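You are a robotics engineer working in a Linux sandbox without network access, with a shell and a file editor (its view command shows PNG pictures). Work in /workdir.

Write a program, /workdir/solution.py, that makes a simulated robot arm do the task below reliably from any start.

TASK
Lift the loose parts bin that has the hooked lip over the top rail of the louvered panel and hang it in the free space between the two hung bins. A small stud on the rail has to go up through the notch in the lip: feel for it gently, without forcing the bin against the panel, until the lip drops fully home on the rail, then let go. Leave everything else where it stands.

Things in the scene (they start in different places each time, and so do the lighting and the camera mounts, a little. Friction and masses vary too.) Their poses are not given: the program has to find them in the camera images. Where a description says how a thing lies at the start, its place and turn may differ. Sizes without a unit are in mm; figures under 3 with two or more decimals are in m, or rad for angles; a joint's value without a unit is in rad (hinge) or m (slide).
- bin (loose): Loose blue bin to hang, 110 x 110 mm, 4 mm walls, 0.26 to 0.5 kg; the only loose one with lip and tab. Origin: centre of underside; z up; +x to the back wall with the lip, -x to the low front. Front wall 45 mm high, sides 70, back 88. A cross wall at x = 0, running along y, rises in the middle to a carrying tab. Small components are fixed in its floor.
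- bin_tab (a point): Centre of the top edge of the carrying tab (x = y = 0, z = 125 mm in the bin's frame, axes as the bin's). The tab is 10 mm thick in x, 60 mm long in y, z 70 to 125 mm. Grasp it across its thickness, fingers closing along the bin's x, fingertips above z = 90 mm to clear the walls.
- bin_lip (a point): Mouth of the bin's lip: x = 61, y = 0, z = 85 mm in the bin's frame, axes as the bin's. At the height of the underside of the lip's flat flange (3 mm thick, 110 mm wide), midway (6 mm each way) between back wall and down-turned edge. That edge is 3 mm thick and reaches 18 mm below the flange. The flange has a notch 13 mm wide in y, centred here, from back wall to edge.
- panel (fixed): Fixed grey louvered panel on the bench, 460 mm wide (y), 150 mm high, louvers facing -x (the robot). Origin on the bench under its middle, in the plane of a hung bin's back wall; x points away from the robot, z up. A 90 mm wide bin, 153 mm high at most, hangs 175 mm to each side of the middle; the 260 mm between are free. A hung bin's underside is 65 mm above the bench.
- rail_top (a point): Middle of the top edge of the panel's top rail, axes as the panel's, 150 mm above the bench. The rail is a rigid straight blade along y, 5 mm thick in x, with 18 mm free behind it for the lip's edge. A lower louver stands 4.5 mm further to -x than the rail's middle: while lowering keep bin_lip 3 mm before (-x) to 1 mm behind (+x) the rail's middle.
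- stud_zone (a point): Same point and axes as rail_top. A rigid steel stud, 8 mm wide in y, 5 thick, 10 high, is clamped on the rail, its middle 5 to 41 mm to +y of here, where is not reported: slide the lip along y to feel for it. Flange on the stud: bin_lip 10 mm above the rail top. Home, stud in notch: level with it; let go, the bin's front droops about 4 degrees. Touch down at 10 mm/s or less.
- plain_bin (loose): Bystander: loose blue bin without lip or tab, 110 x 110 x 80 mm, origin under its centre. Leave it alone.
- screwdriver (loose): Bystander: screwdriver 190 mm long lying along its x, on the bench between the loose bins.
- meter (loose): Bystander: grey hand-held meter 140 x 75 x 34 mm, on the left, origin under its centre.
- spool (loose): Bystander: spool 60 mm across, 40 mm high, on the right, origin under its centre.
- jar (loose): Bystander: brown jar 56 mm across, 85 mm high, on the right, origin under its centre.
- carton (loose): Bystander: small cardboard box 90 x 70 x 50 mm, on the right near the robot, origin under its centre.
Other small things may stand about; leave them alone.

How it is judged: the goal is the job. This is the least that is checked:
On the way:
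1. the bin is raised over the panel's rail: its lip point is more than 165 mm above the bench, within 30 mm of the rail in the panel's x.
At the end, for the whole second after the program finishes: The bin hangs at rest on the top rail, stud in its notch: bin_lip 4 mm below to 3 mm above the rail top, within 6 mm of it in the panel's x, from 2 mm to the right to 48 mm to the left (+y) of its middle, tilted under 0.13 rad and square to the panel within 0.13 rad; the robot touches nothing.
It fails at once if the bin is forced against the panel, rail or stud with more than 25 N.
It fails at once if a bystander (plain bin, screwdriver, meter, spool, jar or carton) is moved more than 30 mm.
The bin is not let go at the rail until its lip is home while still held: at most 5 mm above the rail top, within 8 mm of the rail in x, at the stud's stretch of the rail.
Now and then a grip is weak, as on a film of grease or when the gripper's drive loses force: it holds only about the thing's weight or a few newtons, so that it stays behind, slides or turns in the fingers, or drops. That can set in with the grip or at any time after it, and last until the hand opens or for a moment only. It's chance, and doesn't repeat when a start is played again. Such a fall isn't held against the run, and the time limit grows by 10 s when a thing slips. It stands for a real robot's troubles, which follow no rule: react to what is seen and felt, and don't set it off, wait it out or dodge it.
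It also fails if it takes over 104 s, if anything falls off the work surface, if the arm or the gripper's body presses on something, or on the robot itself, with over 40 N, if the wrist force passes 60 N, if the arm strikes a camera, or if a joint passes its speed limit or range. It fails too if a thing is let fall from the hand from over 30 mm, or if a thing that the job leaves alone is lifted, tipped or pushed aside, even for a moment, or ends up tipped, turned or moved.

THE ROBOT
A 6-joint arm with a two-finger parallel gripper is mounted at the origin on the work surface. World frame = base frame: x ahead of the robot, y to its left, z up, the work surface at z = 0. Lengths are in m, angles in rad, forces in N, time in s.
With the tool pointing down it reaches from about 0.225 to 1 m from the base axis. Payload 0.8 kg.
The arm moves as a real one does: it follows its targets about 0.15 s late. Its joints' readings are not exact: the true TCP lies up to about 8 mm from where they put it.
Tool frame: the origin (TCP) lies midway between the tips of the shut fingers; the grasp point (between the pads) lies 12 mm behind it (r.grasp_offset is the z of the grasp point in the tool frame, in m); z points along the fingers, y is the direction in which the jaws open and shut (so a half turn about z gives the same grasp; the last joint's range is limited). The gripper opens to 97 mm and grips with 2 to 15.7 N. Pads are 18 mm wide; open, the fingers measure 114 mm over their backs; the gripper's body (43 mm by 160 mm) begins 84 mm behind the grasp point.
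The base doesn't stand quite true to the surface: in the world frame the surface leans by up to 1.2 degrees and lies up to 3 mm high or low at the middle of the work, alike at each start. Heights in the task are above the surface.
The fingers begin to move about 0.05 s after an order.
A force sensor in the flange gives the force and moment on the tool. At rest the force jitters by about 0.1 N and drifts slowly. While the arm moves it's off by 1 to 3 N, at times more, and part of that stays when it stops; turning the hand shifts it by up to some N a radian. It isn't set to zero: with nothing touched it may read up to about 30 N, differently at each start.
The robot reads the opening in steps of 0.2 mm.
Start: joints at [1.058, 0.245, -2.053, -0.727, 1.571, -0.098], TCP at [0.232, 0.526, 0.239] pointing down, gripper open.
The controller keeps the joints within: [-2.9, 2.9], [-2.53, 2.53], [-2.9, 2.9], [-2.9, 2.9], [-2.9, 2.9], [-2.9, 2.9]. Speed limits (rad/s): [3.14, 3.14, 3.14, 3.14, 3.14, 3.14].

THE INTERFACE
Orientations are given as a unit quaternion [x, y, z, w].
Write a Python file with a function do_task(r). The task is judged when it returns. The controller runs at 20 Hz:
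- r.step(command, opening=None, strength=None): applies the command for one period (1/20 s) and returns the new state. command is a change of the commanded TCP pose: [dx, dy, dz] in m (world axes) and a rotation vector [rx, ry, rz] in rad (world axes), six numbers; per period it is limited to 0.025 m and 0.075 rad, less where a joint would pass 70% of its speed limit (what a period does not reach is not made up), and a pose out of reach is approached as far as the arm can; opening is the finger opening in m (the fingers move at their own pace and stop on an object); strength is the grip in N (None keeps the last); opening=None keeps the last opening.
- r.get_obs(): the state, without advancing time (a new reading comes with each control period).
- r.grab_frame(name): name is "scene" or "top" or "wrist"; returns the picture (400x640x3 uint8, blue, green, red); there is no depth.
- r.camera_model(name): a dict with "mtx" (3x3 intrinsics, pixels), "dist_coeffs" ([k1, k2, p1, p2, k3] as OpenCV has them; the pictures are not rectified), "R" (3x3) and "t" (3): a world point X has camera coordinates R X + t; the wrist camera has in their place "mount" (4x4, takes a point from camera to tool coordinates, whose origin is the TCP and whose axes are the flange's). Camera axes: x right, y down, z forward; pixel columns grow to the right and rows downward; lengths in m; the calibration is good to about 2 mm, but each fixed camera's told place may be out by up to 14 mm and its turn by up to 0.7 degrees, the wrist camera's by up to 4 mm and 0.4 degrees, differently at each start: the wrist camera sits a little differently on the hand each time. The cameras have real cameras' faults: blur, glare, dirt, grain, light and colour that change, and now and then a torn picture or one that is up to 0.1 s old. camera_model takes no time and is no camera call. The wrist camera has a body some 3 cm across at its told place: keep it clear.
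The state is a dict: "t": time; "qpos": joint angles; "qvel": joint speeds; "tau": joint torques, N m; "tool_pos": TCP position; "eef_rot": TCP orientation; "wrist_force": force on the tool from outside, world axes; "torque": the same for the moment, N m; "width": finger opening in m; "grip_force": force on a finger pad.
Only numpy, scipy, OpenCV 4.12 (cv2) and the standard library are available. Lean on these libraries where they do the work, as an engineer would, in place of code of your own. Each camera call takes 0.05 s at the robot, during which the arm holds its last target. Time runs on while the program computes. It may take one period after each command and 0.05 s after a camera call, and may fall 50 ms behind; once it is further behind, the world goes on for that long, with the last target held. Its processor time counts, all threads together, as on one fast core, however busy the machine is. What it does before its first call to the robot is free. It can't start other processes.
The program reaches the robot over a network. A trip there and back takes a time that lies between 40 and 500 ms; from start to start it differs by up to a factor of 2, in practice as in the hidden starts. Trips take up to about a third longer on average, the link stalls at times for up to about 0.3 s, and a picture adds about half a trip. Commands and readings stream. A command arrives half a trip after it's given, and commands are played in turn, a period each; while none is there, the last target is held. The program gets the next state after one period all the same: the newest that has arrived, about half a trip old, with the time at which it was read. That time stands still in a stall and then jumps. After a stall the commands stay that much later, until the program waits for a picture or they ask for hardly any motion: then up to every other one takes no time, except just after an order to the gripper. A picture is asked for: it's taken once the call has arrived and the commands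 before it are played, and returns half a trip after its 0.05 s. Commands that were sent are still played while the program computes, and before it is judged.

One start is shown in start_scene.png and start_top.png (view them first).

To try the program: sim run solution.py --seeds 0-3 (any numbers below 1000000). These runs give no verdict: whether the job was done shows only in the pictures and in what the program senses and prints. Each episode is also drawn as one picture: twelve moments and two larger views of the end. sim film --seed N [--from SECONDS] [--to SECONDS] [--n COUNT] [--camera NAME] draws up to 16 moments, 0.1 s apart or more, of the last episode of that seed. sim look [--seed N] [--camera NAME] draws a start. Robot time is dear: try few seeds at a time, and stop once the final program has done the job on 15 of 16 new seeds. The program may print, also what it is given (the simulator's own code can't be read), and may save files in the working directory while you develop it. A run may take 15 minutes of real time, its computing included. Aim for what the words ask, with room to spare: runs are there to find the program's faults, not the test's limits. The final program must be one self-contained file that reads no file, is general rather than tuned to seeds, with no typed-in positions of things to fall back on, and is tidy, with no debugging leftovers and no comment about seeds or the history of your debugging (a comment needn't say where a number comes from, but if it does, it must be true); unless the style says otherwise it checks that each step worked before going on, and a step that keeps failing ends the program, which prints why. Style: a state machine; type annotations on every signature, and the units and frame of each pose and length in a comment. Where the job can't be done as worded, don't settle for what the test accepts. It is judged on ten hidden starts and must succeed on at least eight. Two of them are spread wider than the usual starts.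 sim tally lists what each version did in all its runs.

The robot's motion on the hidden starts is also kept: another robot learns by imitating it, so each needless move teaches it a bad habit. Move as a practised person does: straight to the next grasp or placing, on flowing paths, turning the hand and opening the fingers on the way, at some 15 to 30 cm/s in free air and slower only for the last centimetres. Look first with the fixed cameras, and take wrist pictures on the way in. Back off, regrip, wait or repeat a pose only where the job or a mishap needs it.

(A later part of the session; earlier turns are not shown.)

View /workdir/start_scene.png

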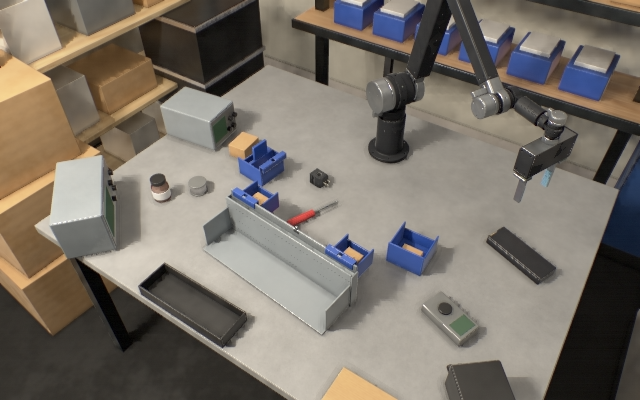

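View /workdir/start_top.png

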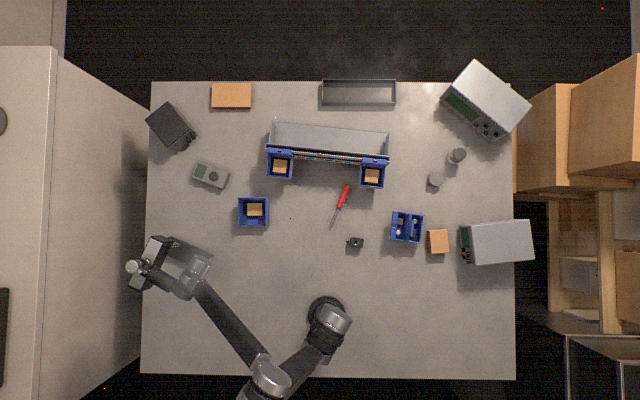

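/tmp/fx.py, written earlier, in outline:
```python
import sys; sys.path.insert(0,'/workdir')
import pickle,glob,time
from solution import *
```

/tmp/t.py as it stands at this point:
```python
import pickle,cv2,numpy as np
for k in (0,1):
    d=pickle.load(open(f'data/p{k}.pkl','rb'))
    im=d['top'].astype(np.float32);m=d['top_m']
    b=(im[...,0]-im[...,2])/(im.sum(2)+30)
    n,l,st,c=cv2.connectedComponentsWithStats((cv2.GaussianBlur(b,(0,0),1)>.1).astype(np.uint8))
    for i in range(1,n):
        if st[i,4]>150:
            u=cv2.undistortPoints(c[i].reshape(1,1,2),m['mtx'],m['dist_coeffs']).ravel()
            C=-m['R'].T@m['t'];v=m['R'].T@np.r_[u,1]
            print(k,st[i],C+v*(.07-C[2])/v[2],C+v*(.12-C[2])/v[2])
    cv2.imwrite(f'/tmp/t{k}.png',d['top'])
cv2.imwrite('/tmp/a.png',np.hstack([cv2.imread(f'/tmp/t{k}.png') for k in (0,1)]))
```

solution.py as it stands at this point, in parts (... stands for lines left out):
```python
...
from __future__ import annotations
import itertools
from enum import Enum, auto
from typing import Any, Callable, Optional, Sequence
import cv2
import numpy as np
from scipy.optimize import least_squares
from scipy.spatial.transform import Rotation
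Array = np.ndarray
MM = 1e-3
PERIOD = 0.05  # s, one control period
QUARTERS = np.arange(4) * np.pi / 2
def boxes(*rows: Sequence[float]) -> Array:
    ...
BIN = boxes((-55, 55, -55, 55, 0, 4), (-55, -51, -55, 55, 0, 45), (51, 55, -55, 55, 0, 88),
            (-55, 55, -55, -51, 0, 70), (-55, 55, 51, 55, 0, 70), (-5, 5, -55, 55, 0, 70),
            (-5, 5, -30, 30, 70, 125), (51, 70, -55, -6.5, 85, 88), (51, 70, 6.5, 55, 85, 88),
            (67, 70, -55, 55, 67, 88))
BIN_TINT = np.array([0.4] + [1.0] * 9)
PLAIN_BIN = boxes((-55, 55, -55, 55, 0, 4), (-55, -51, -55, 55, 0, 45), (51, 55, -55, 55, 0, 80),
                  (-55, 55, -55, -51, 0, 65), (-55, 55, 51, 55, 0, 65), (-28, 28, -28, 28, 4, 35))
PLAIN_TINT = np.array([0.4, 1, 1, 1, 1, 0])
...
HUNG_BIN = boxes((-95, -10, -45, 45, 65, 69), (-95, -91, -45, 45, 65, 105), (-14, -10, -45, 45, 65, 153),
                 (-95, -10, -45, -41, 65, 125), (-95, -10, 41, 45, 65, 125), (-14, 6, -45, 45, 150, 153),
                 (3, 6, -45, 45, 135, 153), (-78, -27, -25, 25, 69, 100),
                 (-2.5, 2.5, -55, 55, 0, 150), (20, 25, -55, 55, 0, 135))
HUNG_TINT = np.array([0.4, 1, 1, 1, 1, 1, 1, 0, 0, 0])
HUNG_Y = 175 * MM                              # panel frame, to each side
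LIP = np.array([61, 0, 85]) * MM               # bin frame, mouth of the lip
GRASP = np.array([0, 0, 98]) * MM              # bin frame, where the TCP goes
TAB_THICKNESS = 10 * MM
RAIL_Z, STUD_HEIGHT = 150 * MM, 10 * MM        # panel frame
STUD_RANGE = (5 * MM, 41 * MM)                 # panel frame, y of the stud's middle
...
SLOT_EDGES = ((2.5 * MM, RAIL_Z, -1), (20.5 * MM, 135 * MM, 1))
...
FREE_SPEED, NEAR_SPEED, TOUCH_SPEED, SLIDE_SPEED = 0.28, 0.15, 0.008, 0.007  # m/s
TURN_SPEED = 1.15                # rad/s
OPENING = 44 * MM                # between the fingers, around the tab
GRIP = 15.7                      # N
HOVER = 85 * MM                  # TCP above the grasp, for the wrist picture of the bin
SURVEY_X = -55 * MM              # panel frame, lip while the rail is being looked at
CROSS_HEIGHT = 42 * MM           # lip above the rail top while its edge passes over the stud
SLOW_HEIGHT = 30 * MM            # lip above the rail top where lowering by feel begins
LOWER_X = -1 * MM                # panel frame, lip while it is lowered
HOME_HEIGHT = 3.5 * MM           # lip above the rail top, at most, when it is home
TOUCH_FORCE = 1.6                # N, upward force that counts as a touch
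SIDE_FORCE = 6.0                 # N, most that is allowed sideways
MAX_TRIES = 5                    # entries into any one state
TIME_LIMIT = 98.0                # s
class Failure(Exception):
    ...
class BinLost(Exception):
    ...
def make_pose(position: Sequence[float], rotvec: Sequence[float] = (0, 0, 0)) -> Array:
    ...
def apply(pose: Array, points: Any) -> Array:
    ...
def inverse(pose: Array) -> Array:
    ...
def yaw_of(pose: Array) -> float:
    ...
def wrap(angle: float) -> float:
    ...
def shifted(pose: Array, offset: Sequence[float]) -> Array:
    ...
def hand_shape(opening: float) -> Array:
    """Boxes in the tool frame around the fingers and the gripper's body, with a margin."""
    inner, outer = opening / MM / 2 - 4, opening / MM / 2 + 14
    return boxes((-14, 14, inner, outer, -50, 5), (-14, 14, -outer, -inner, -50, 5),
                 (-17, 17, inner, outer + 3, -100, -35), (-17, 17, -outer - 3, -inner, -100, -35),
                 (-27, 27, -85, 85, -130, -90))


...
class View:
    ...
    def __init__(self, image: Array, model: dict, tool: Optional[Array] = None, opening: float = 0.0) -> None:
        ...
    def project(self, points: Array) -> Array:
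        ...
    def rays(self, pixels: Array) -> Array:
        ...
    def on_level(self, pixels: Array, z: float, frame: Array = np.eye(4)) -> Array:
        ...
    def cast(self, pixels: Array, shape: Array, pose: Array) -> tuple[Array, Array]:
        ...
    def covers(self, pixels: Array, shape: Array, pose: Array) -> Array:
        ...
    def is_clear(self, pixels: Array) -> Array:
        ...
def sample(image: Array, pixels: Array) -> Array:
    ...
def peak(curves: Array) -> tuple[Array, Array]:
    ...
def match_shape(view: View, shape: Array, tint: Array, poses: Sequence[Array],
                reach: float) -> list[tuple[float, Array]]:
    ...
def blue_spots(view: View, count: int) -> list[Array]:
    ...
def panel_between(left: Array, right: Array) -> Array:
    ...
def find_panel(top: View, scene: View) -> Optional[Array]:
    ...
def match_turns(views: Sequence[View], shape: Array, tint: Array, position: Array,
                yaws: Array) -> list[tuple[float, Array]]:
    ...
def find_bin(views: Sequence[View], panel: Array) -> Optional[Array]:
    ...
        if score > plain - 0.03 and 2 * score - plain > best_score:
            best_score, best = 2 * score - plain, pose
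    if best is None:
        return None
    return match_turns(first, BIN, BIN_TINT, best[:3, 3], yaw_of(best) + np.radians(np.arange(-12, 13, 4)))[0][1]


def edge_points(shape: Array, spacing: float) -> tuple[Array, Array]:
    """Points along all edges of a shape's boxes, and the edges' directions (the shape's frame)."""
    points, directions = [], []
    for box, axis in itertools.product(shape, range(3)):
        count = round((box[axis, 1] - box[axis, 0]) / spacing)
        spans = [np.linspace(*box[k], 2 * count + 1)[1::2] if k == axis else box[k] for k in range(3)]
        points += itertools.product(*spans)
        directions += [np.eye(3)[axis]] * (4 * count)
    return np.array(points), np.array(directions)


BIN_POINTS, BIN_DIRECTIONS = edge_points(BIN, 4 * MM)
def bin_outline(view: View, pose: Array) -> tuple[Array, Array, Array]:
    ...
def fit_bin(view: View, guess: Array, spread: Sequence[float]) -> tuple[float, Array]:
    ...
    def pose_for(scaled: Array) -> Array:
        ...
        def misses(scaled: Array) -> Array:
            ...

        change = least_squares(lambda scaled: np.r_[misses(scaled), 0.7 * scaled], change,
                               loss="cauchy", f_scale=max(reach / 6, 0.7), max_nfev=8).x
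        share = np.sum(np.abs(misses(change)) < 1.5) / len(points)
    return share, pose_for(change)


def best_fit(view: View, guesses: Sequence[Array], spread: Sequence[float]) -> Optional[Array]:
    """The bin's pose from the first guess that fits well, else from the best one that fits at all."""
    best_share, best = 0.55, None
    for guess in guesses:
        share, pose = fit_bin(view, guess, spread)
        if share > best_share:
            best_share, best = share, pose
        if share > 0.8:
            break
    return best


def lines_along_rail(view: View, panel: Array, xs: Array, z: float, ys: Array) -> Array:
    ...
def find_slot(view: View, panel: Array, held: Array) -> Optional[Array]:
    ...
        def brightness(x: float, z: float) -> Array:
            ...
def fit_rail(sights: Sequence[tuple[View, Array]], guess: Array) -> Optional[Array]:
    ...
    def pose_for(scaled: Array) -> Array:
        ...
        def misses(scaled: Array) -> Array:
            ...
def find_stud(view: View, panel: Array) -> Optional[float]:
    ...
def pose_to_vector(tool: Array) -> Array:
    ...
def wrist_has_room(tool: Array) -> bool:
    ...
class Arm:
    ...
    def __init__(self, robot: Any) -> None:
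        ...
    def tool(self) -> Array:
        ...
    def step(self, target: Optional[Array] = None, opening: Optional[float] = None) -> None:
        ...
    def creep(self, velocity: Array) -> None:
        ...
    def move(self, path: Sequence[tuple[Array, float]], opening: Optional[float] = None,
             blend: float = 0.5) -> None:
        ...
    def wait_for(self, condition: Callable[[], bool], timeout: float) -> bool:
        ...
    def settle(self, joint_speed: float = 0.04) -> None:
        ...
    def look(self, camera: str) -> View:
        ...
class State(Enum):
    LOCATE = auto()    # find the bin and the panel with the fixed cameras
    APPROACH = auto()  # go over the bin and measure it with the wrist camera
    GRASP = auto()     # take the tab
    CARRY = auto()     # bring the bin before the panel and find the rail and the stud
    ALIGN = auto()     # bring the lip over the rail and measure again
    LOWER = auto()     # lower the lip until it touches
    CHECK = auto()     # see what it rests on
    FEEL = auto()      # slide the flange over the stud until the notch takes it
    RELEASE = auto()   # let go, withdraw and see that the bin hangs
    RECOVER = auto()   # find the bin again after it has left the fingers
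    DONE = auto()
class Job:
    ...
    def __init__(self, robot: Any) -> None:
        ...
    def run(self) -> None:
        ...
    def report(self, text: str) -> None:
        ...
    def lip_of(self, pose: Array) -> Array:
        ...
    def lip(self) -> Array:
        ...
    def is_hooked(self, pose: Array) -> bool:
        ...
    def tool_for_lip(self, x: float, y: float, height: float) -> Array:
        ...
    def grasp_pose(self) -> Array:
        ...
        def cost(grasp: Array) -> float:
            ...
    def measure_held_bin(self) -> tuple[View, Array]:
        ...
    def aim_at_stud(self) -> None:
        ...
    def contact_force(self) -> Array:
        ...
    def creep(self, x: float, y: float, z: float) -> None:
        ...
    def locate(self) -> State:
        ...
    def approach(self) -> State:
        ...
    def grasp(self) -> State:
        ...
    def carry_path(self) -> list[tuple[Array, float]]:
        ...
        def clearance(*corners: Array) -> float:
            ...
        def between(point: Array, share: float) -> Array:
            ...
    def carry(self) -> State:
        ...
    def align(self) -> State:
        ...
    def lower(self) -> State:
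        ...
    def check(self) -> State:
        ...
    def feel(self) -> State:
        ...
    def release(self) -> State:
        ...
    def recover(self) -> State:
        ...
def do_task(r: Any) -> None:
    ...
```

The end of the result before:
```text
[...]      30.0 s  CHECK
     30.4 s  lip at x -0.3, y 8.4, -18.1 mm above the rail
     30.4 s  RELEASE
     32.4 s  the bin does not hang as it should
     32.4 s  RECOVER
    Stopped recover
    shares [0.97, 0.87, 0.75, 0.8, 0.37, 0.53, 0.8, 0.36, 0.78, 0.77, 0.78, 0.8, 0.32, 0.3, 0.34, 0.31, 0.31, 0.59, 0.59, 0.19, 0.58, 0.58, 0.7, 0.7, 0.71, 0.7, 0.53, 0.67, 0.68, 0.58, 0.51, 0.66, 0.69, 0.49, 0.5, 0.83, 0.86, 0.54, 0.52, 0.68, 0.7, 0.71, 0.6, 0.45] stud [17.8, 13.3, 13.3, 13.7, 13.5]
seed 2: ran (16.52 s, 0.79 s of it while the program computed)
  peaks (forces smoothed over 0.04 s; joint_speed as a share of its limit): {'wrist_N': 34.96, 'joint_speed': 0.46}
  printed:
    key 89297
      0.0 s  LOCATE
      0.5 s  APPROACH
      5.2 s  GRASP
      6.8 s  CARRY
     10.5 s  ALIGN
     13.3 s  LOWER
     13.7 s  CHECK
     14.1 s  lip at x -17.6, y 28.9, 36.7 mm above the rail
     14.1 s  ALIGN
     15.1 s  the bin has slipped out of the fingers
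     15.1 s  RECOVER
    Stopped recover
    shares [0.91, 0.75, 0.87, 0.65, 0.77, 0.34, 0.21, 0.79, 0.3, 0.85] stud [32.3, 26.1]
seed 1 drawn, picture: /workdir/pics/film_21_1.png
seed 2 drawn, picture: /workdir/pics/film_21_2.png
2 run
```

```bash
cd /workdir; cat > /tmp/v.py <<'E'
import sys; sys.path.insert(0,'/tmp')
from fx import *
def load(key): return pickle.load(open(f'/workdir/data/r{key}.pkl','rb'))
def view(L,i):
    n,im,m,o=L['frames'][i]
    return View(im,m,make_pose(o['tool_pos'],Rotation.from_quat(o['eef_rot']).as_rotvec()),o['width'])
def show(L,i,s=1.5,bin=None,panel=None):
    n,im,m,o=L['frames'][i];v=view(L,i)
    im=np.uint8(255*np.clip(im/np.percentile(im,99.5),0,1)**.7);im=cv2.resize(im,None,fx=s,fy=s,interpolation=cv2.INTER_CUBIC)
    dot=lambda p,c:[cv2.circle(im,tuple(np.int32(((q+.5)*s-.5)*16)),14,c,-1,cv2.LINE_AA,4) for q in p.reshape(-1,2)]
    fb=[e[2] for e in L['ev'] if e[0]=='fit_bin' and e[1]==i]
    if bin is None and fb: bin=max(fb,key=lambda x:x[0])[1]
    if bin is not None: dot(bin_outline(v,bin)[1],(0,255,255))
    fr=[e[2] for e in L['ev'] if e[0]=='fit_rail' and e[1]==i and e[2] is not None]
    if panel is None and fr: panel=fr[-1]
    if panel is not None:
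        for x,z,_ in SLOT_EDGES: dot(lines_along_rail(v,panel,np.array([x]),z,np.arange(-.1,.13,.008)),(0,0,255))
        for e in L['ev']:
            if e[0]=='find_stud' and e[1]==i and e[2] is not None: dot(v.project(apply(panel,[0,e[2],.16])),(0,255,0))
    cv2.putText(im,f"{i} t={o['t']:.1f}",(5,20),0,.7,(0,255,0),2)
    return im
def sheet(ims,c=2):
    ims=ims+[ims[0]*0]*(-len(ims)%c);cv2.imwrite('/tmp/a.png',np.vstack([np.hstack(ims[i:i+c]) for i in range(0,len(ims),c)]))
def trace(L,t0,t1,k=1):
    np.set_printoptions(precision=2,suppress=True,linewidth=200)
    for c,o,lip,st in L['steps'][::k]:
        if t0<=o['t']<=t1: print(f"{o['t']:.2f}",st,np.round(c[:3]*1000,1),np.round(lip*1000,1),o['wrist_force'].round(1),o['torque'],round(o['width']*1000,1),round(o['grip_force'],1))
if __name__=='__main__':
    sheet([show(load(a.split(':')[0]),int(i)) for a in sys.argv[1:] for i in a.split(':')[1].split(',')])
E
python3 /tmp/v.py 307473:2,3,4 89297:2,3,4; cd /tmp; python3 -c "
from v import *
L=load(89297);trace(L,5,14.2,2)
print([(e[0],round(e[4],3)) for e in L['ev']])"
```

View /tmp/a.png

```text
5.33 GRASP [-0.   0.  -0.2] [ 107.9 -365.5  -37.5] [-2.3 -2.9 -8.7] [ 0.15 -0.07 -0.  ] 44.0 0.0
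5.42 GRASP [-0.5  0.2 -2.1] [ 108.  -365.6  -37.6] [-2.5 -2.7 -8.5] [ 0.16 -0.08 -0.01] 44.0 0.0
5.53 GRASP [-1.3  0.5 -5.2] [ 108.  -365.6  -37.6] [-2.8 -2.7 -8.6] [ 0.14 -0.08 -0.02] 44.0 0.0
5.63 GRASP [-1.7  0.7 -7.1] [ 108.1 -365.6  -37.6] [-2.4 -2.6 -8.2] [ 0.18 -0.1   0.01] 44.0 0.0
5.72 GRASP [-1.7  0.6 -7.3] [ 107.2 -366.   -39.6] [-1.5 -3.4 -7.9] [ 0.16 -0.07  0.01] 44.0 0.0
5.83 GRASP [-1.4  0.3 -7.3] [ 103.  -369.1  -47.9] [-1.9 -2.6 -8.3] [ 0.14 -0.09 -0.02] 44.0 0.0
5.92 GRASP [-1.  -0.1 -7.4] [  98.6 -370.2  -58.9] [-2.8 -4.  -8.3] [ 0.16 -0.1  -0.01] 44.0 0.0
6.03 GRASP [-0.9 -0.2 -7. ] [  93.2 -369.4  -76. ] [-2.9 -2.4 -7.5] [ 0.17 -0.13  0.01] 44.0 0.0
6.13 GRASP [-0.6 -0.1 -4.8] [  88.9 -368.1  -90.5] [-2.1 -3.5 -8.7] [ 0.17 -0.12 -0.01] 44.0 0.0
6.23 GRASP [-0.2 -0.  -1.7] [  84.9 -367.  -106.6] [-1.7 -3.4 -8.6] [ 0.17 -0.13  0.01] 44.0 0.0
6.33 GRASP [-0.  -0.  -0.1] [  81.7 -366.4 -122. ] [-1.7 -2.5 -9.4] [ 0.16 -0.12 -0.  ] 44.0 0.0
6.43 GRASP [0. 0. 0.] [  79.6 -365.7 -134.5] [-2.1 -3.1 -9. ] [ 0.17 -0.14 -0.01] 44.0 0.0
6.53 GRASP [0. 0. 0.] [  78.6 -365.1 -141.7] [-2.2 -3.7 -9.2] [ 0.16 -0.13 -0.02] 44.0 0.0
6.63 GRASP [0. 0. 0.] [  78.7 -365.2 -143.6] [-2.6 -2.9 -8.6] [ 0.16 -0.12 -0.  ] 36.0 0.0
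6.73 GRASP [0. 0. 0.] [  79.2 -365.4 -143.4] [-2.4 -5.5 -7.9] [-0.25  0.08  0.01] 21.9 1.1
6.83 GRASP [0. 0. 0.] [  79.1 -366.3 -143.2] [-2.  -3.  -4.1] [ 0.4  -0.12 -0.  ] 11.5 15.6
6.94 CARRY [0.  0.  0.3] [  43.8 -289.1  -69.4] [-1.8 -2.8 -5. ] [ 0.39 -0.16  0.01] 11.5 15.6
7.03 CARRY [0.1 0.  1.7] [  43.9 -289.1  -69.4] [-1.5 -1.8 -4.5] [ 0.61 -0.21  0.01] 11.5 15.6
7.13 CARRY [0.2 0.1 4.6] [  43.9 -289.1  -69.3] [-1.9 -0.9 -3.4] [ 0.8  -0.15 -0.04] 11.5 15.6
7.22 CARRY [0.2 0.1 8.4] [  44.  -289.1  -69.3] [-1.5 -0.9 -3.9] [ 0.75 -0.25 -0.03] 11.5 15.5
7.32 CARRY [ 0.1  0.  11.6] [  43.9 -289.3  -69.3] [-1.4 -4.  -4.9] [ 0.26 -0.54 -0.01] 11.5 15.5
7.43 CARRY [ 0.   0.  13.4] [  41.8 -288.7  -68.8] [ -0.9  -3.1 -14.9] [ 0.22 -0.5  -0.03] 9.8 15.7
7.50 CARRY [ 0.  0. 14.] [  38.8 -287.7  -56.7] [ -0.1  -2.1 -15.3] [ 0.39 -0.52 -0.02] 9.8 15.7
7.62 CARRY [-0.   0.1 13.9] [  37.8 -286.9  -39.2] [ -2.1  -3.5 -13.1] [ 0.26 -0.2  -0.02] 9.8 15.7
7.73 CARRY [-0.3  1.1 12.8] [  37.4 -286.2  -21.8] [ -2.5  -2.6 -14.2] [ 0.19 -0.2  -0.02] 9.8 15.7
7.83 CARRY [-1.2  3.9  9.8] [  38.4 -286.4    7.4] [ -2.9  -4.4 -12.5] [ 0.17 -0.18 -0.  ] 9.8 15.7
7.92 CARRY [-2.4  7.9  5.5] [  39.4 -286.6   40.3] [ -2.1  -3.4 -13.1] [ 0.16 -0.15  0.01] 9.8 15.7
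8.04 CARRY [-3.4 11.4  1.8] [  39.9 -286.1   66.9] [ -2.2  -2.1 -12.8] [ 0.12 -0.12 -0.  ] 9.8 15.7
8.13 CARRY [-3.9 13.1 -0.1] [  39.6 -283.7   86.7] [ -2.5  -2.9 -13.7] [ 0.17 -0.03  0.  ] 9.8 15.7
8.23 CARRY [-4.  13.4 -0.4] [  38.6 -278.4  110.1] [ -2.1  -4.  -11.4] [-0.04 -0.21  0.  ] 9.8 15.7
8.33 CARRY [-4.  13.4 -0.4] [  37.6 -267.4  122.8] [ -1.6  -3.7 -12. ] [ 0.06 -0.13 -0.  ] 9.8 15.7
8.43 CARRY [-4.  13.4 -0.4] [  30.8 -245.8  126.3] [ -1.5  -4.  -13.4] [ 0.2 -0.   0. ] 9.8 15.7
8.53 CARRY [-4.  13.4 -0.4] [  23.6 -223.2  125.8] [ -0.5  -2.2 -13.1] [ 0.15 -0.1   0.  ] 9.8 15.7
8.63 CARRY [-4.  13.4 -0.4] [  17.3 -202.7  125.3] [ -1.1  -3.9 -14.4] [ 0.15 -0.1   0.02] 9.8 15.7
8.72 CARRY [-4.  13.4 -0.4] [  10.2 -180.6  124.7] [ -1.7  -3.1 -14.9] [ 0.15 -0.1   0.03] 9.8 15.7
8.82 CARRY [-4.  13.4 -0.4] [   2.1 -157.1  123.9] [ -3.2  -3.1 -13.3] [ 0.13 -0.11  0.01] 9.8 15.7
8.93 CARRY [-4.  13.4 -0.4] [  -5.7 -135.9  123.2] [ -3.3  -1.5 -14.2] [ 0.12 -0.13  0.02] 9.8 15.7
9.03 CARRY [-3.8 13.1 -0.8] [ -13.2 -116.6  122.6] [ -3.6  -1.7 -14.3] [ 0.09 -0.14  0.01] 9.8 15.7
9.12 CARRY [-2.8 11.7 -2.8] [-21.8 -96.  121.9] [ -2.2  -4.4 -14.4] [ 0.13 -0.15  0.06] 9.8 15.7
9.22 CARRY [-1.1  9.3 -6.3] [-28.5 -80.6 121.4] [ -1.7  -2.2 -15.3] [ 0.1  -0.11  0.03] 9.8 15.7
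9.32 CARRY [ 0.7  6.6 -9.6] [-38.6 -58.7 120.5] [ -1.9  -1.5 -13.1] [ 0.12 -0.09  0.04] 9.8 15.7
9.43 CARRY [  1.5   4.3 -10. ] [-49.3 -34.8 117.8] [ -2.7  -0.6 -11.8] [ 0.16 -0.09  0.04] 9.8 15.7
9.51 CARRY [ 1.3  2.6 -7.2] [-54.5 -22.  113.8] [ -4.3  -2.9 -13.2] [ 0.16 -0.04  0.04] 9.8 15.7
9.62 CARRY [ 0.6  1.2 -3.4] [-58.3  -4.6 102. ] [ -3.9  -1.6 -13.1] [ 0.13 -0.09  0.02] 9.8 15.7
9.73 CARRY [ 0.2  0.3 -0.9] [-58.5  -0.9  96.5] [ -2.7  -2.1 -14.6] [ 0.1  -0.12  0.03] 9.8 15.7
9.80 CARRY [ 0.  0. -0.] [-58.   10.8  67.7] [ -2.9  -2.  -14.6] [ 0.11 -0.15  0.03] 9.8 15.7
9.92 CARRY [0. 0. 0.] [-57.5  15.2  52.3] [ -3.7  -2.1 -14.1] [ 0.06 -0.11  0.04] 9.8 15.7
10.03 CARRY [0. 0. 0.] [-55.7  17.7  47.4] [ -3.2  -0.5 -12.7] [ 0.04 -0.15  0.02] 9.8 15.7
10.13 CARRY [0. 0. 0.] [-55.   19.6  44.6] [ -2.5  -2.  -13.9] [ 0.03 -0.14  0.02] 9.8 15.7
10.68 ALIGN [ 0.2 -0.  -0. ] [-78.7  23.4  57.6] [ -3.   -1.6 -13.8] [ 0.06 -0.14  0.02] 9.8 15.7
10.77 ALIGN [ 2.1 -0.1 -0.4] [-78.7  23.6  57.3] [ -2.7  -1.9 -13.6] [ 0.05 -0.14  0.04] 9.8 15.7
10.88 ALIGN [ 5.2 -0.2 -1.1] [-78.7  23.6  57.3] [ -3.   -1.9 -13.7] [ 0.06 -0.13  0.04] 9.8 15.7
10.97 ALIGN [ 7.1 -0.3 -1.5] [-78.6  23.7  57.1] [ -2.6  -2.  -12.7] [ 0.03 -0.12  0.03] 9.8 15.7
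11.07 ALIGN [ 7.3 -0.3 -1.6] [-78.5  24.4  55.5] [ -4.2  -1.6 -12.9] [0.01 0.01 0.04] 9.8 15.7
11.18 ALIGN [ 7.2 -0.3 -1.5] [-75.   26.7  51.5] [ -3.9  -1.  -13.6] [ 0.03 -0.    0.03] 9.8 15.7
11.28 ALIGN [ 5.8 -0.3 -1.2] [-62.6  28.2  50.6] [ -4.5  -0.7 -12.5] [-0.02 -0.12  0.03] 9.8 15.7
11.38 ALIGN [ 2.8 -0.1 -0.6] [-46.5  29.3  49. ] [ -3.3  -2.6 -14.1] [-0.06 -0.13  0.03] 9.8 15.7
11.47 ALIGN [ 0.5 -0.  -0.1] [-30.   30.2  46.1] [-12.7  -2.7  -1.4] [0.05 2.15 0.2 ] 9.8 15.7
11.58 ALIGN [0. 0. 0.] [-23.5  31.3  40.4] [-34.3   1.5   3.5] [0.67 5.33 0.38] 16.9 15.5
11.68 ALIGN [0. 0. 0.] [-20.4  32.2  35.2] [-34.2   0.5   5.8] [0.59 5.29 0.44] 30.6 15.4
11.77 ALIGN [0. 0. 0.] [-14.5  32.9  34.7] [-33.8   1.1   6.8] [0.57 5.35 0.46] 36.4 15.4
11.88 ALIGN [0. 0. 0.] [-12.9  33.1  34.6] [-34.    0.7   6.3] [0.56 5.4  0.49] 38.0 15.5
11.99 ALIGN [0. 0. 0.] [-12.6  33.2  34.6] [-34.2   0.8   6.7] [0.55 5.41 0.47] 38.2 15.5
12.07 ALIGN [0. 0. 0.] [-12.5  33.2  34.6] [-34.    0.7   6.3] [0.56 5.4  0.46] 38.4 15.5
12.18 ALIGN [0. 0. 0.] [-12.5  33.2  34.7] [-33.9   0.9   6.4] [0.54 5.4  0.48] 38.4 15.5
12.28 ALIGN [0. 0. 0.] [-12.5  33.3  34.7] [-33.9   0.7   6.4] [0.55 5.4  0.47] 38.4 15.5
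12.38 ALIGN [0. 0. 0.] [-12.5  33.2  34.6] [-33.9   0.9   6.3] [0.55 5.39 0.48] 38.4 15.5
12.48 ALIGN [0. 0. 0.] [-12.5  33.2  34.7] [-33.9   0.7   6.4] [0.55 5.4  0.48] 38.4 15.5
12.58 ALIGN [0. 0. 0.] [-12.5  33.3  34.7] [-33.9   0.6   6.4] [0.54 5.41 0.46] 38.4 15.5
12.68 ALIGN [0. 0. 0.] [-12.5  33.3  34.7] [-33.9   0.7   6.4] [0.57 5.4  0.49] 38.4 15.5
12.78 ALIGN [0. 0. 0.] [-12.5  33.3  34.7] [-33.9   0.7   6.4] [0.55 5.41 0.49] 38.4 15.5
12.88 ALIGN [0. 0. 0.] [-12.5  33.3  34.7] [-33.9   0.6   6.4] [0.56 5.4  0.48] 38.4 15.5
12.98 ALIGN [0. 0. 0.] [-12.5  33.3  34.7] [-34.    0.6   6.2] [0.55 5.39 0.49] 38.4 15.5
13.70 LOWER [ 0.1 -0.1 -0.4] [-14.2  28.4  28.2] [-34.    0.6   6.3] [0.55 5.38 0.48] 38.4 15.5
13.79 CHECK [0. 0. 0.] [-14.1  28.4  28.2] [-34.    0.4   6.2] [0.55 5.42 0.47] 38.4 15.5
14.20 ALIGN [ 0.4 -0.3  0.4] [-17.6  28.9  36.6] [-34.2   0.9   5.8] [0.55 5.38 0.49] 39.8 15.5
[('find_panel', 0.04), ('find_bin', 0.32), ('fit_bin', 0.06), ('fit_bin', 0.092), ('fit_bin', 0.08), ('find_slot', 0.012), ('fit_rail', 0.012), ('find_stud', 0.0), ('fit_bin', 0.076), ('fit_bin', 0.076), ('fit_bin', 0.088), ('fit_bin', 0.072), ('fit_bin', 0.072), ('fit_bin', 0.076), ('fit_rail', 0.032), ('find_stud', 0.004), ('fit_bin', 0.08)]
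```

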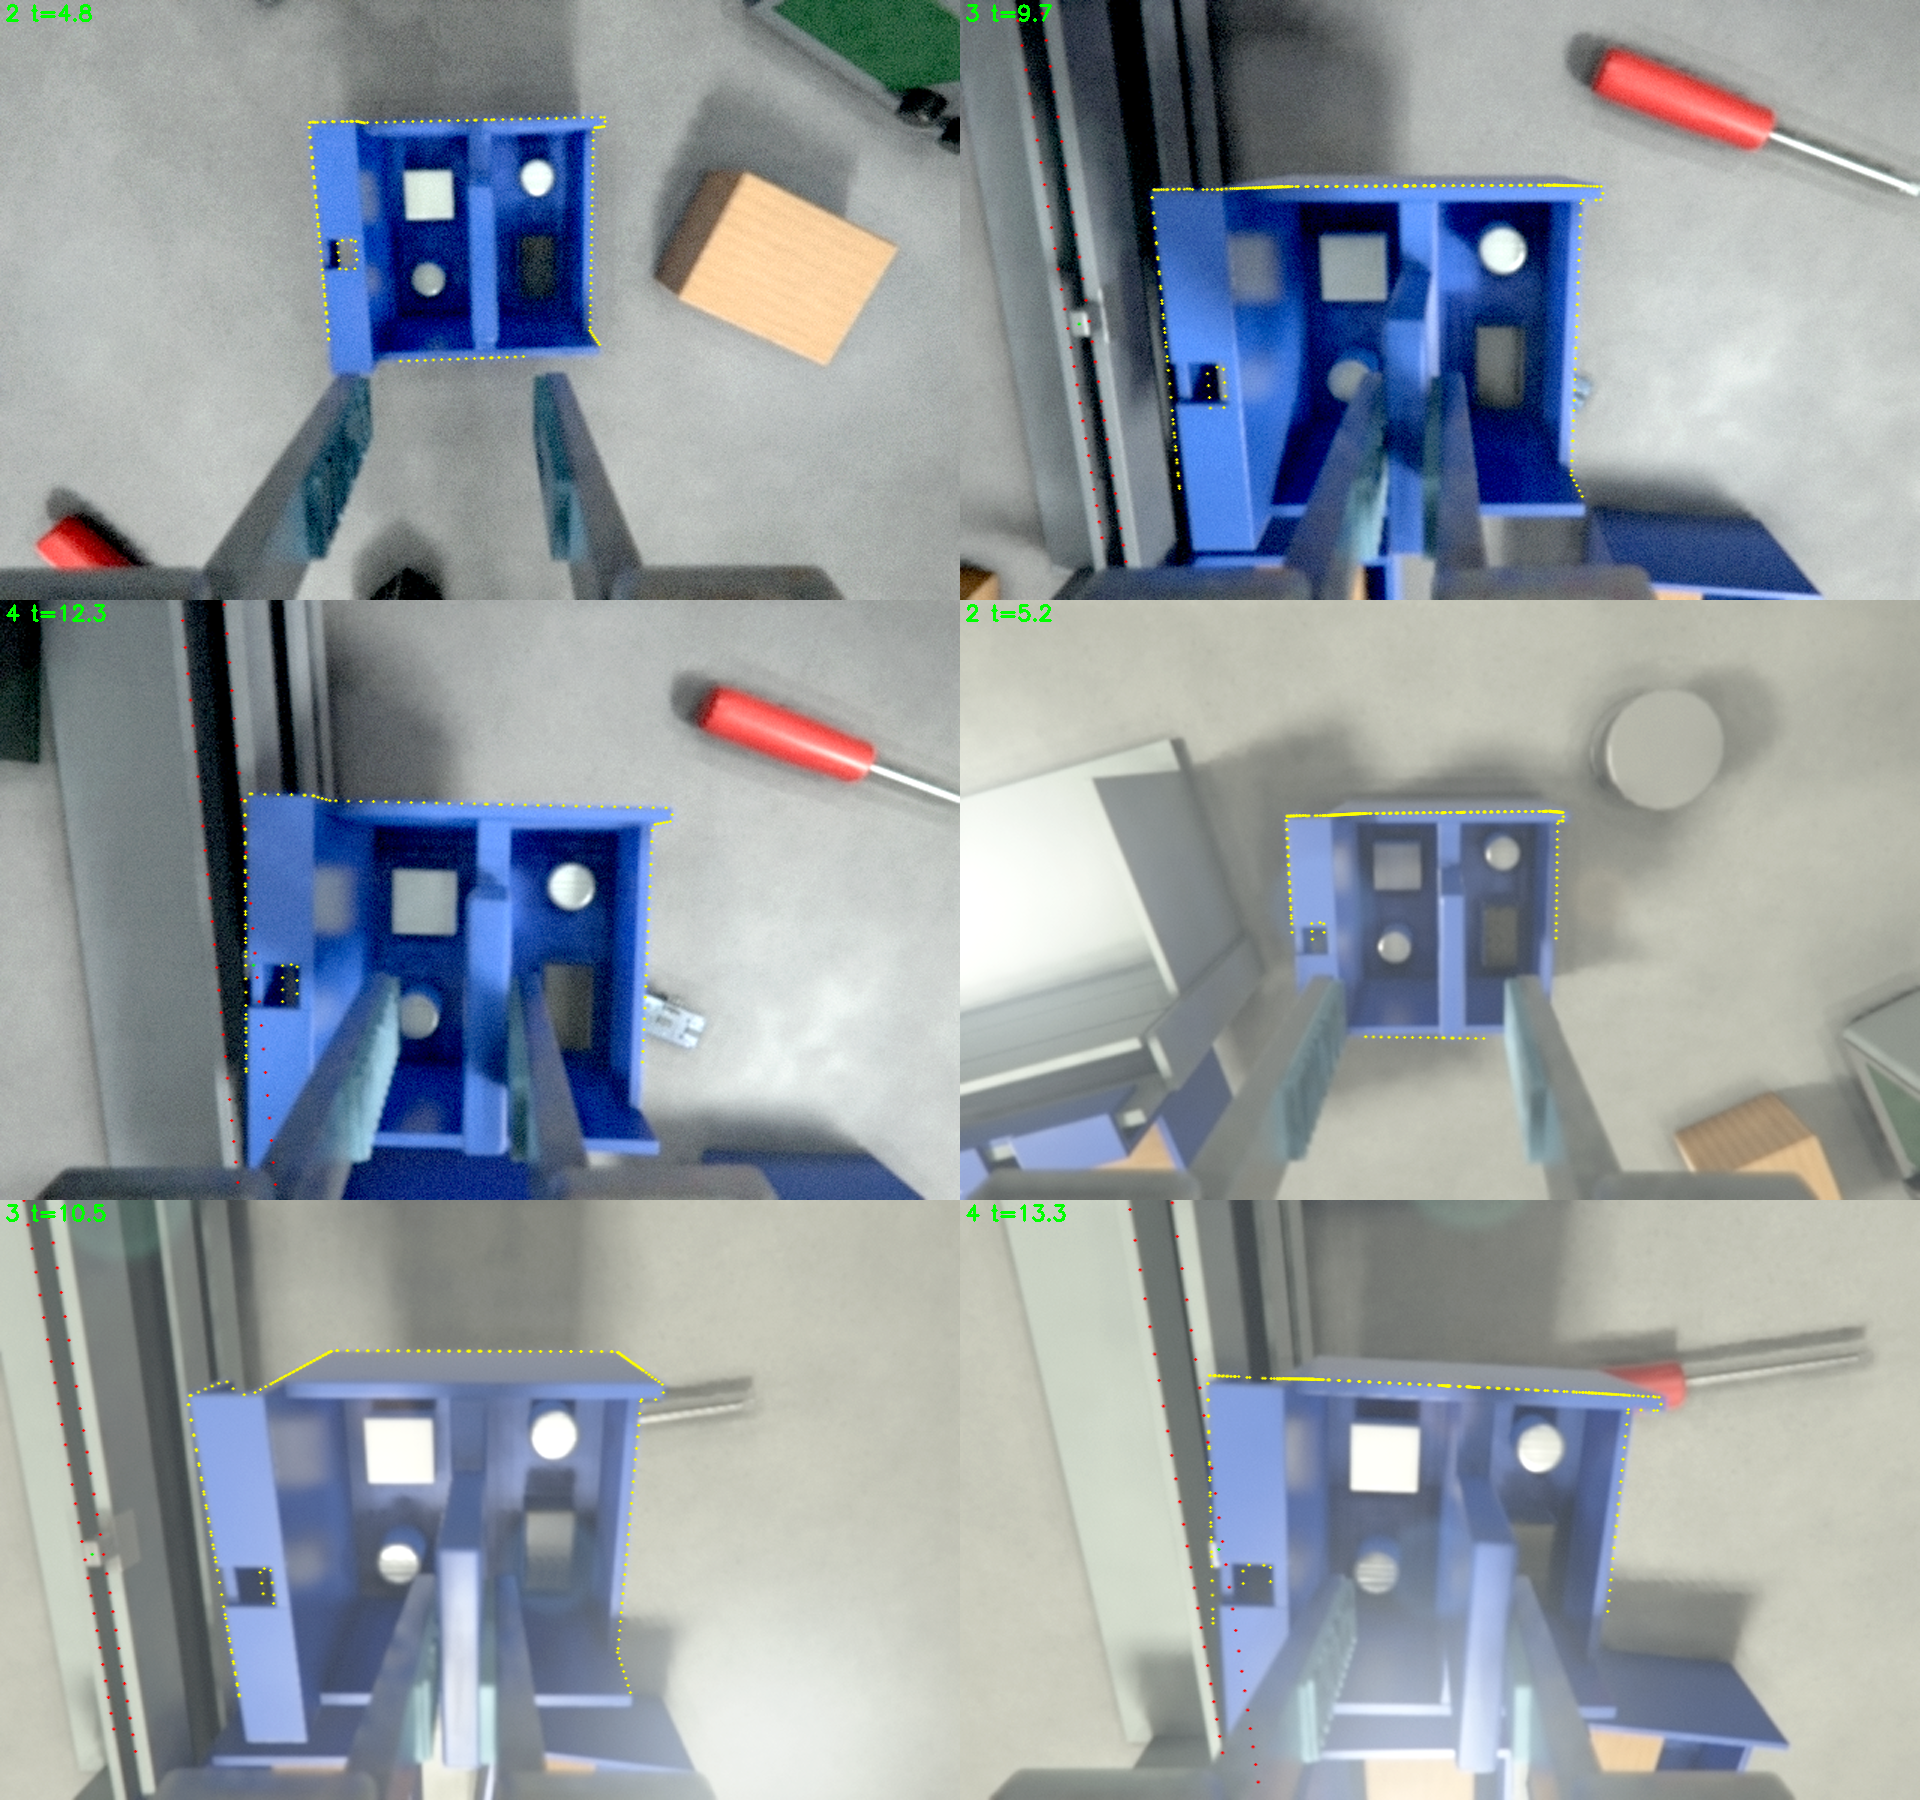

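```bash
cd /workdir; python3 - <<'E'
s=open('solution.py').read()
a=s.index('def edge_points'); b=s.index('def best_fit')
s=s[:a]+'''def rim_points(*rows: Sequence[float]) -> tuple[Array, Array]:
    """Points along level edges of the bin and the outward direction at each (bin frame).

    A row is (x0, y0, x1, y1, z) in mm, with the top face on its left; it is mirrored in y.
    """
    points, outward = [], []
    for x0, y0, x1, y1, z in rows:
        length = np.hypot(x1 - x0, y1 - y0)
        count = round(length / 2.5)
        for mirror in (1, -1):
            points.append(np.linspace((x0, mirror * y0, z), (x1, mirror * y1, z), 2 * count + 1)[1::2] * MM)
            outward += [np.array([y1 - y0, mirror * (x0 - x1), 0]) / length] * count
    return np.vstack(points), np.array(outward)


OUTER_EDGES = ((70, 0, 70, 55, 88), (70, 55, 51, 55, 88), (46, 55, -55, 55, 70), (-55, 48, -55, 0, 45))
INNER_EDGES = ((51, 55, 51, 0, 88), (-55, 51, -8, 51, 70), (8, 51, 46, 51, 70), (-51, 0, -51, 48, 45),
               (56, 6.5, 66, 6.5, 88), (55, 0, 55, 6, 88), (67, 6, 67, 0, 88))
OUTER_RIM, WHOLE_RIM = rim_points(*OUTER_EDGES), rim_points(*OUTER_EDGES, *INNER_EDGES)


def visible_rim(view: View, pose: Array, rim: tuple[Array, Array]) -> tuple[Array, Array, Array]:
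    """The rim points that show (bin frame), their pixels and the outward normals in the picture."""
    points, outward = rim
    pixels = view.project(apply(pose, points))
    along = view.project(apply(pose, points + MM * np.cross(outward, (0, 0, 1)))) - pixels
    normals = along[:, ::-1] * (1, -1) / np.linalg.norm(along, axis=1, keepdims=True)
    box, top = view.cast(view.project(apply(pose, points - 0.5 * MM * outward)), BIN, pose)
    keep = top & (box >= 0) & (np.abs(BIN[box, 2, 1] - points[:, 2]) < MM) & view.is_clear(pixels)
    return points[keep], pixels[keep], normals[keep]


def fit_bin(view: View, guess: Array, spread: Sequence[float]) -> tuple[float, Array]:
    """Fit the bin's rim to a wrist picture. Returns the share of the outer rim that fits, and the pose.

    `spread` is how far off the guess may be, in the bin's axes: x, y, z (m) and three turns (rad).
    """
    pivot = guess @ make_pose(GRASP)
    change = np.zeros(6)

    def pose_for(scaled: Array) -> Array:
        return pivot @ make_pose(*np.split(scaled * spread, 2)) @ make_pose(-GRASP)

    def search(rim: tuple[Array, Array], reach: int) -> tuple[Array, Array, Array, Array]:
        """Rim points, their normals, the pixels where the blue ends, and how far off those are."""
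        points, pixels, normals = visible_rim(view, pose_for(change), rim)
        if len(points) < 30:
            return points[:0], normals[:0], pixels[:0], np.array([np.inf])
        offsets = np.arange(-reach - 1, reach + 2)
        profiles = sample(view.blue, pixels[:, None] + offsets[:, None] * normals[:, None])
        index, step = peak(profiles[:, :-2] - profiles[:, 2:])
        found = step > max(0.2 * np.percentile(step, 75), 0.5)
        targets = pixels + (index - reach)[:, None] * normals
        return points[found], normals[found], targets[found], np.where(found, index - reach, np.inf)

    for rim, reach in ((OUTER_RIM, 24), (OUTER_RIM, 10), (WHOLE_RIM, 4), (WHOLE_RIM, 3)):  # pixels
        points, normals, targets, _ = search(rim, reach)

        def misses(scaled: Array) -> Array:
            error = view.project(apply(pose_for(scaled), points)) - targets
            return np.r_[np.sum(error * normals, axis=1), 0.7 * scaled]

        change = least_squares(misses, change, loss="soft_l1", f_scale=0.5, max_nfev=8).x
    return float(np.mean(np.abs(search(OUTER_RIM, 4)[3]) < 1.5)), pose_for(change)


'''+s[b:]
s=s.replace('''boxes((-14, 14, inner, outer, -50, 5), (-14, 14, -outer, -inner, -50, 5),
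                 (-17, 17, inner, outer + 3, -100, -35), (-17, 17, -outer - 3, -inner, -100, -35),
                 (-27, 27, -85, 85, -130, -90))''','''boxes((-11, 11, inner, outer, -100, 3), (-11, 11, -outer, -inner, -100, 3), (-22, 22, -85, 85, -130, -95))''').replace("opening / MM / 2 - 4, opening / MM / 2 + 14","opening / MM / 2 - 4, opening / MM / 2 + 12")
open('solution.py','w').write(s)
E
sed -i 's/bin_outline(v,bin)/visible_rim(v,bin,WHOLE_RIM)/' /tmp/v.py
cd /tmp; cat > t2.py <<'E'
from v import *
np.set_printoptions(precision=1,suppress=True)
def pp(P): return np.r_[P[:3,3]*1000,Rotation.from_matrix(P[:3,:3]).as_euler('ZYX',degrees=True)]
ims=[]
for key in (307473,89297):
    L=load(key)
    for e in L['ev']:
        if e[1]<5 and e[0]!='find_stud': print(e[0],e[1],pp(e[2][1] if e[0]=='fit_bin' else e[2]))
    for i in (2,3,4):
        e=[e for e in L['ev'] if e[0]=='fit_bin' and e[1]==i][0];v=view(L,i);t=time.process_time()
        sh,P=fit_bin(v,e[3][0],(0.02,.02,.008,.015,.015,.2) if i==2 else (0.004, 0.008, 0.01, 0.1, 0.015, 0.015))
        print('  new',i,round(sh,2),pp(P),'tool in bin',pp(inverse(P)@v.tool),round(time.process_time()-t,3))
        ims.append(show(L,i,bin=P))
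sheet(ims)
E
python3 t2.py
```

View /tmp/a.png

```text
find_panel 1 [673.3  83.2   0.    7.9   0.    0. ]
find_bin 1 [ 385.5 -324.     0.    37.     0.     0. ]
fit_bin 2 [ 396.  -339.   -10.    38.4   -2.4    0.6]
fit_bin 3 [569.1  81.5  99.    7.9  -2.6   4. ]
find_slot 3 [684.6  68.3 -10.    7.9   0.    0. ]
fit_rail 3 [689.9  67.3 -16.9   7.2  -0.   -0.7]
fit_bin 4 [602.4  85.6  87.2   5.5   2.3   5.2]
fit_bin 4 [599.7  85.7  85.    5.5   5.7   5.5]
fit_bin 4 [613.   47.4 100.8   7.8  -3.8 -16.2]
fit_bin 4 [603.2  85.4  82.1   5.4   3.    4.9]
fit_bin 4 [599.7  85.7  85.    5.5   5.7   5.5]
fit_bin 4 [606.3  35.   94.6  -4.9  -2.5 -27.8]
fit_rail 4 [680.4  70.5  -2.8   8.2  -0.    0.9]
  new 2 1.0 [ 394.8 -338.8  -11.7   38.5   -1.3    1.4] tool in bin [  7.2  23.  195.1 -91.5  -1.6 178.7] 0.033
  new 3 0.97 [567.6  76.9  95.6   7.7   0.3   0.6] tool in bin [  -3.2   -1.2   99.   -89.9   -0.6 -179.8] 0.038
  new 4 0.96 [600.4  85.7  85.1   5.4   4.6   5.4] tool in bin [   7.1   -1.5   97.5  -88.7  -10.5 -179.4] 0.046
find_panel 1 [577.4  20.5   0.   -8.    0.    0. ]
find_bin 1 [ 546.1 -330.7    0.    67.     0.     0. ]
fit_bin 2 [ 515.2 -328.2  -13.5   68.1    3.9    6.2]
fit_bin 3 [440.   65.5 106.2  -8.7  -6.2   4.3]
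fit_bin 3 [433.1  54.2  96.3  -8.2   0.3  -6.2]
find_slot 3 [560.6  21.1 -13.5  -8.    0.    0. ]
fit_rail 3 [569.6  20.  -27.2  -8.4   0.    0.1]
fit_bin 4 [491.2  78.2  83.1  -9.7   7.4  10.6]
fit_bin 4 [493.1  79.1  76.4 -11.    1.2  10.6]
fit_bin 4 [495.3  39.3  62.9  -7.5  -1.4 -14.8]
fit_bin 4 [516.4  80.   -1.2  -9.    5.1   4.7]
fit_bin 4 [496.9  77.5  80.9 -11.9  -3.8  10.4]
fit_bin 4 [496.   39.   57.2  -6.6  -1.6 -13.2]
fit_rail 4 [558.7  24.6 -10.5  -7.6  -0.    1.2]
  new 2 1.0 [ 523.9 -326.8  -12.1   67.1   -1.     0.8] tool in bin [  9.3 -19.1 196.1 -90.1  -0.9 178.9] 0.041
  new 3 0.97 [433.4  54.2  96.2  -8.3  -0.   -5.8] tool in bin [   0.5   -2.3   95.8  -89.7    5.8 -179.9] 0.029
  new 4 0.85 [493.4  70.   74.9 -11.7  -1.9   3.5] tool in bin [ 13.3  -1.8  94.6 -86.8   2.9 177. ] 0.027
```

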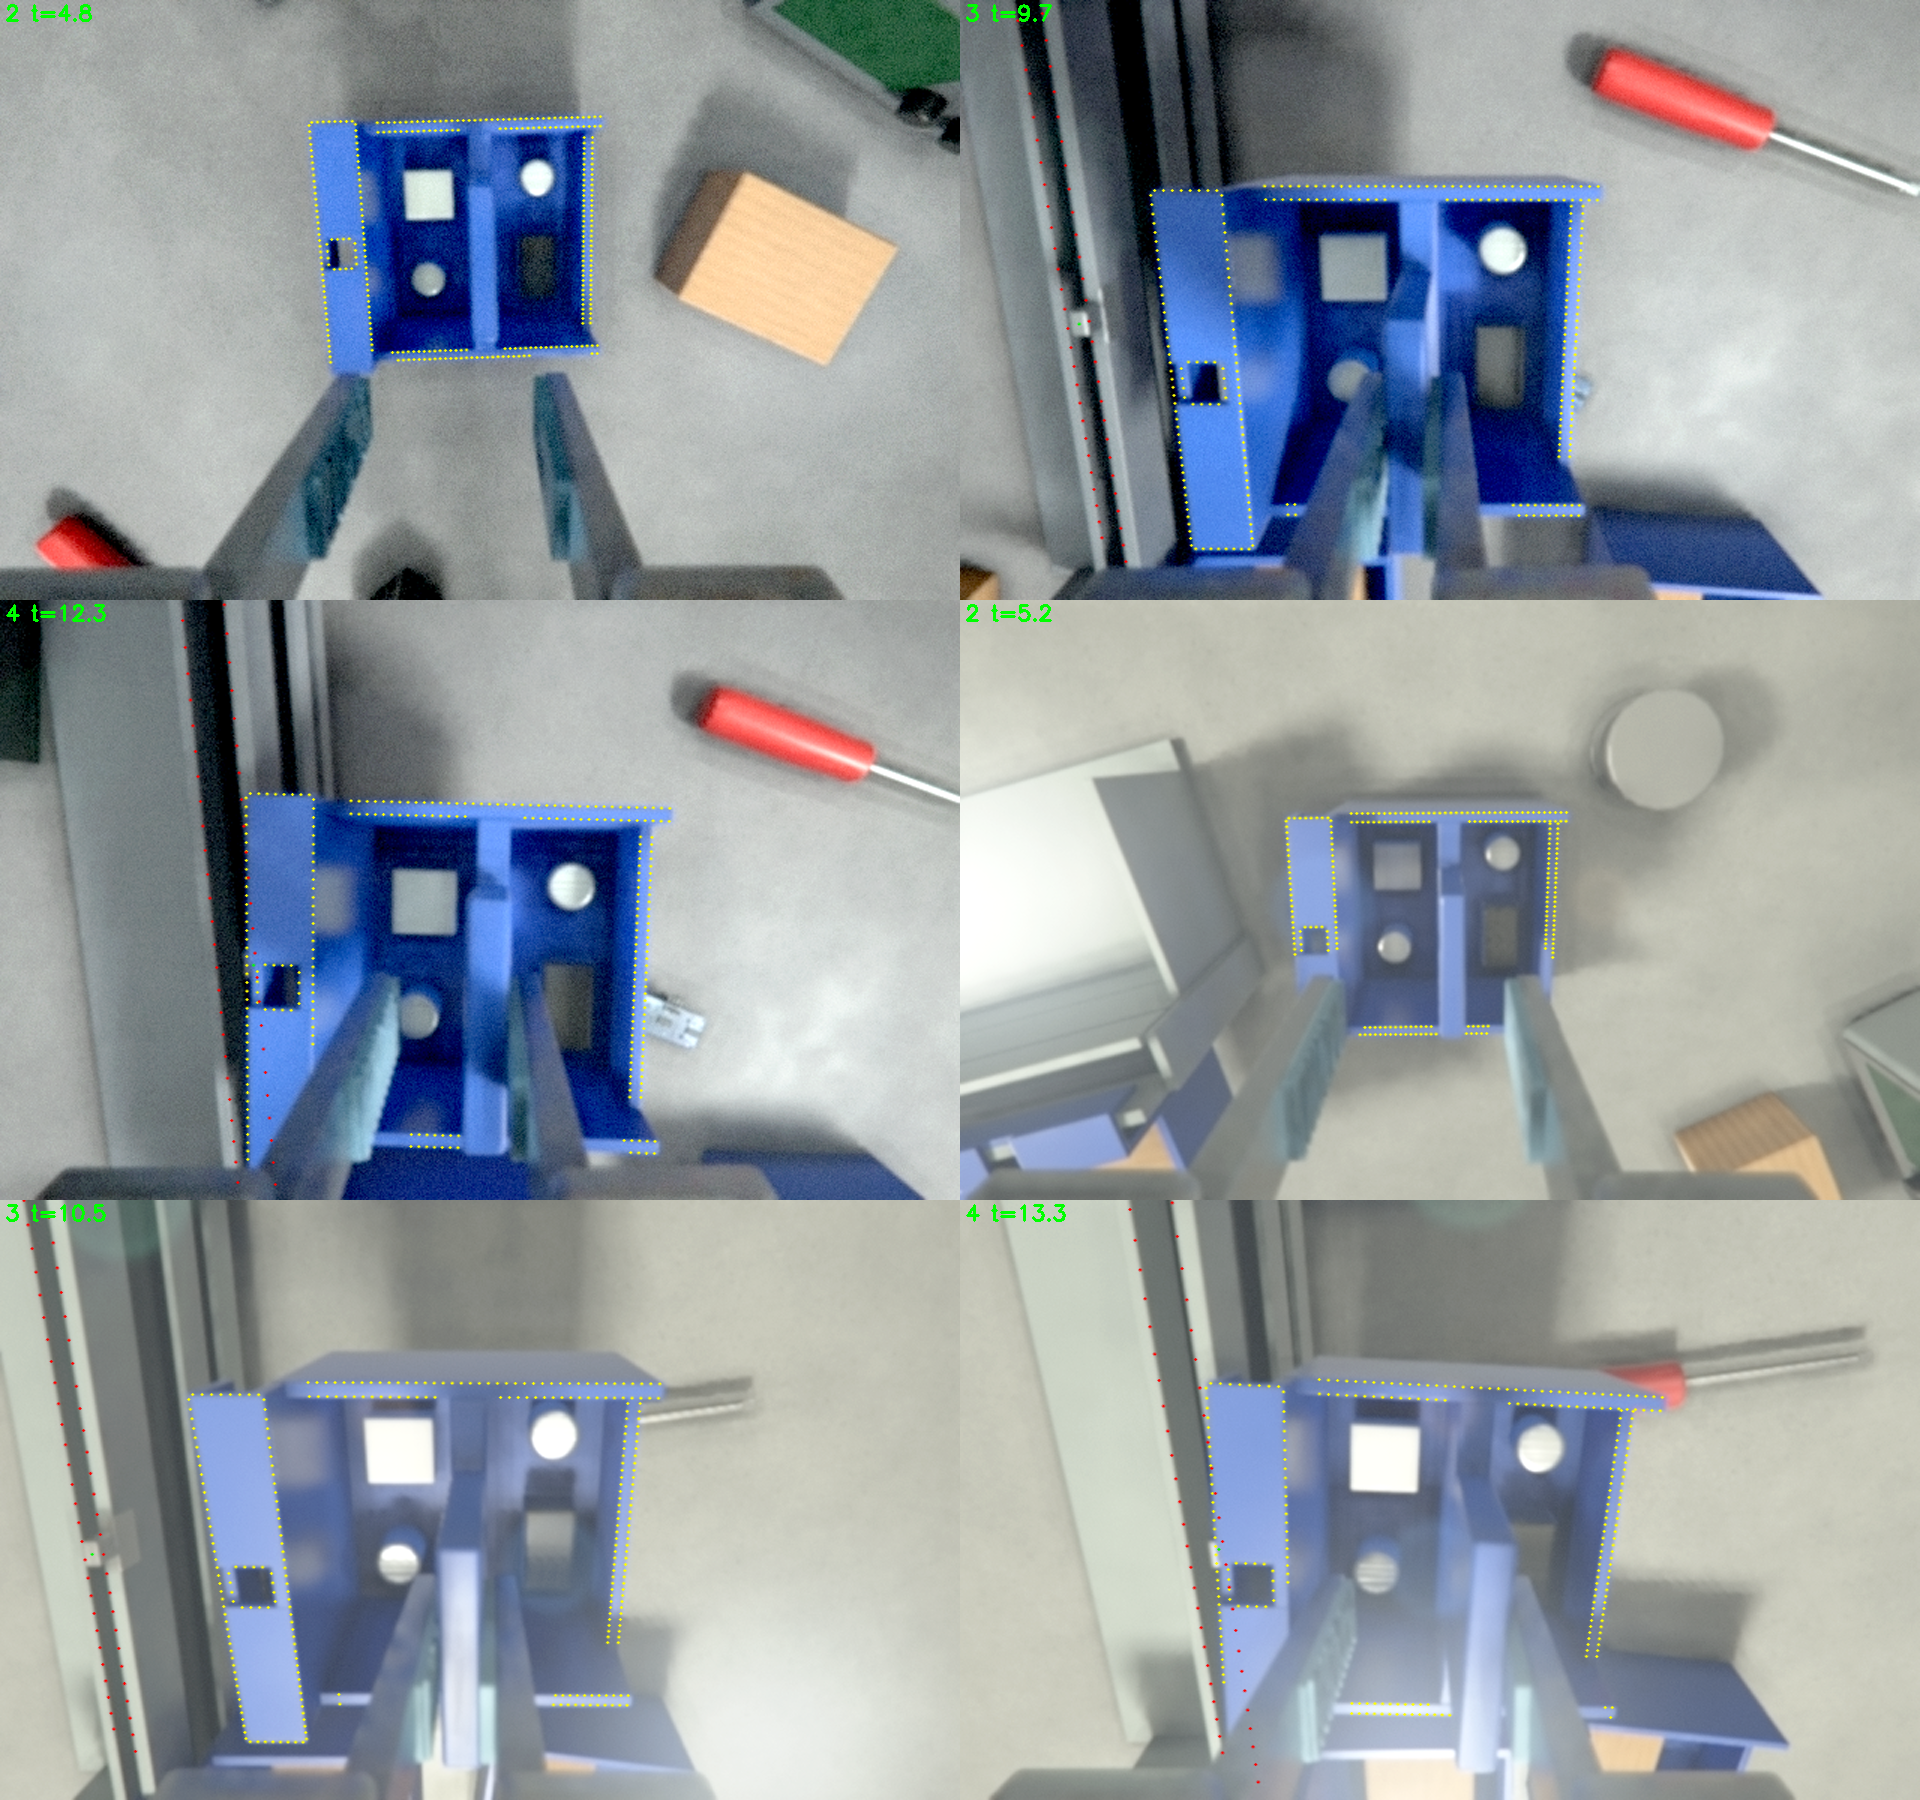

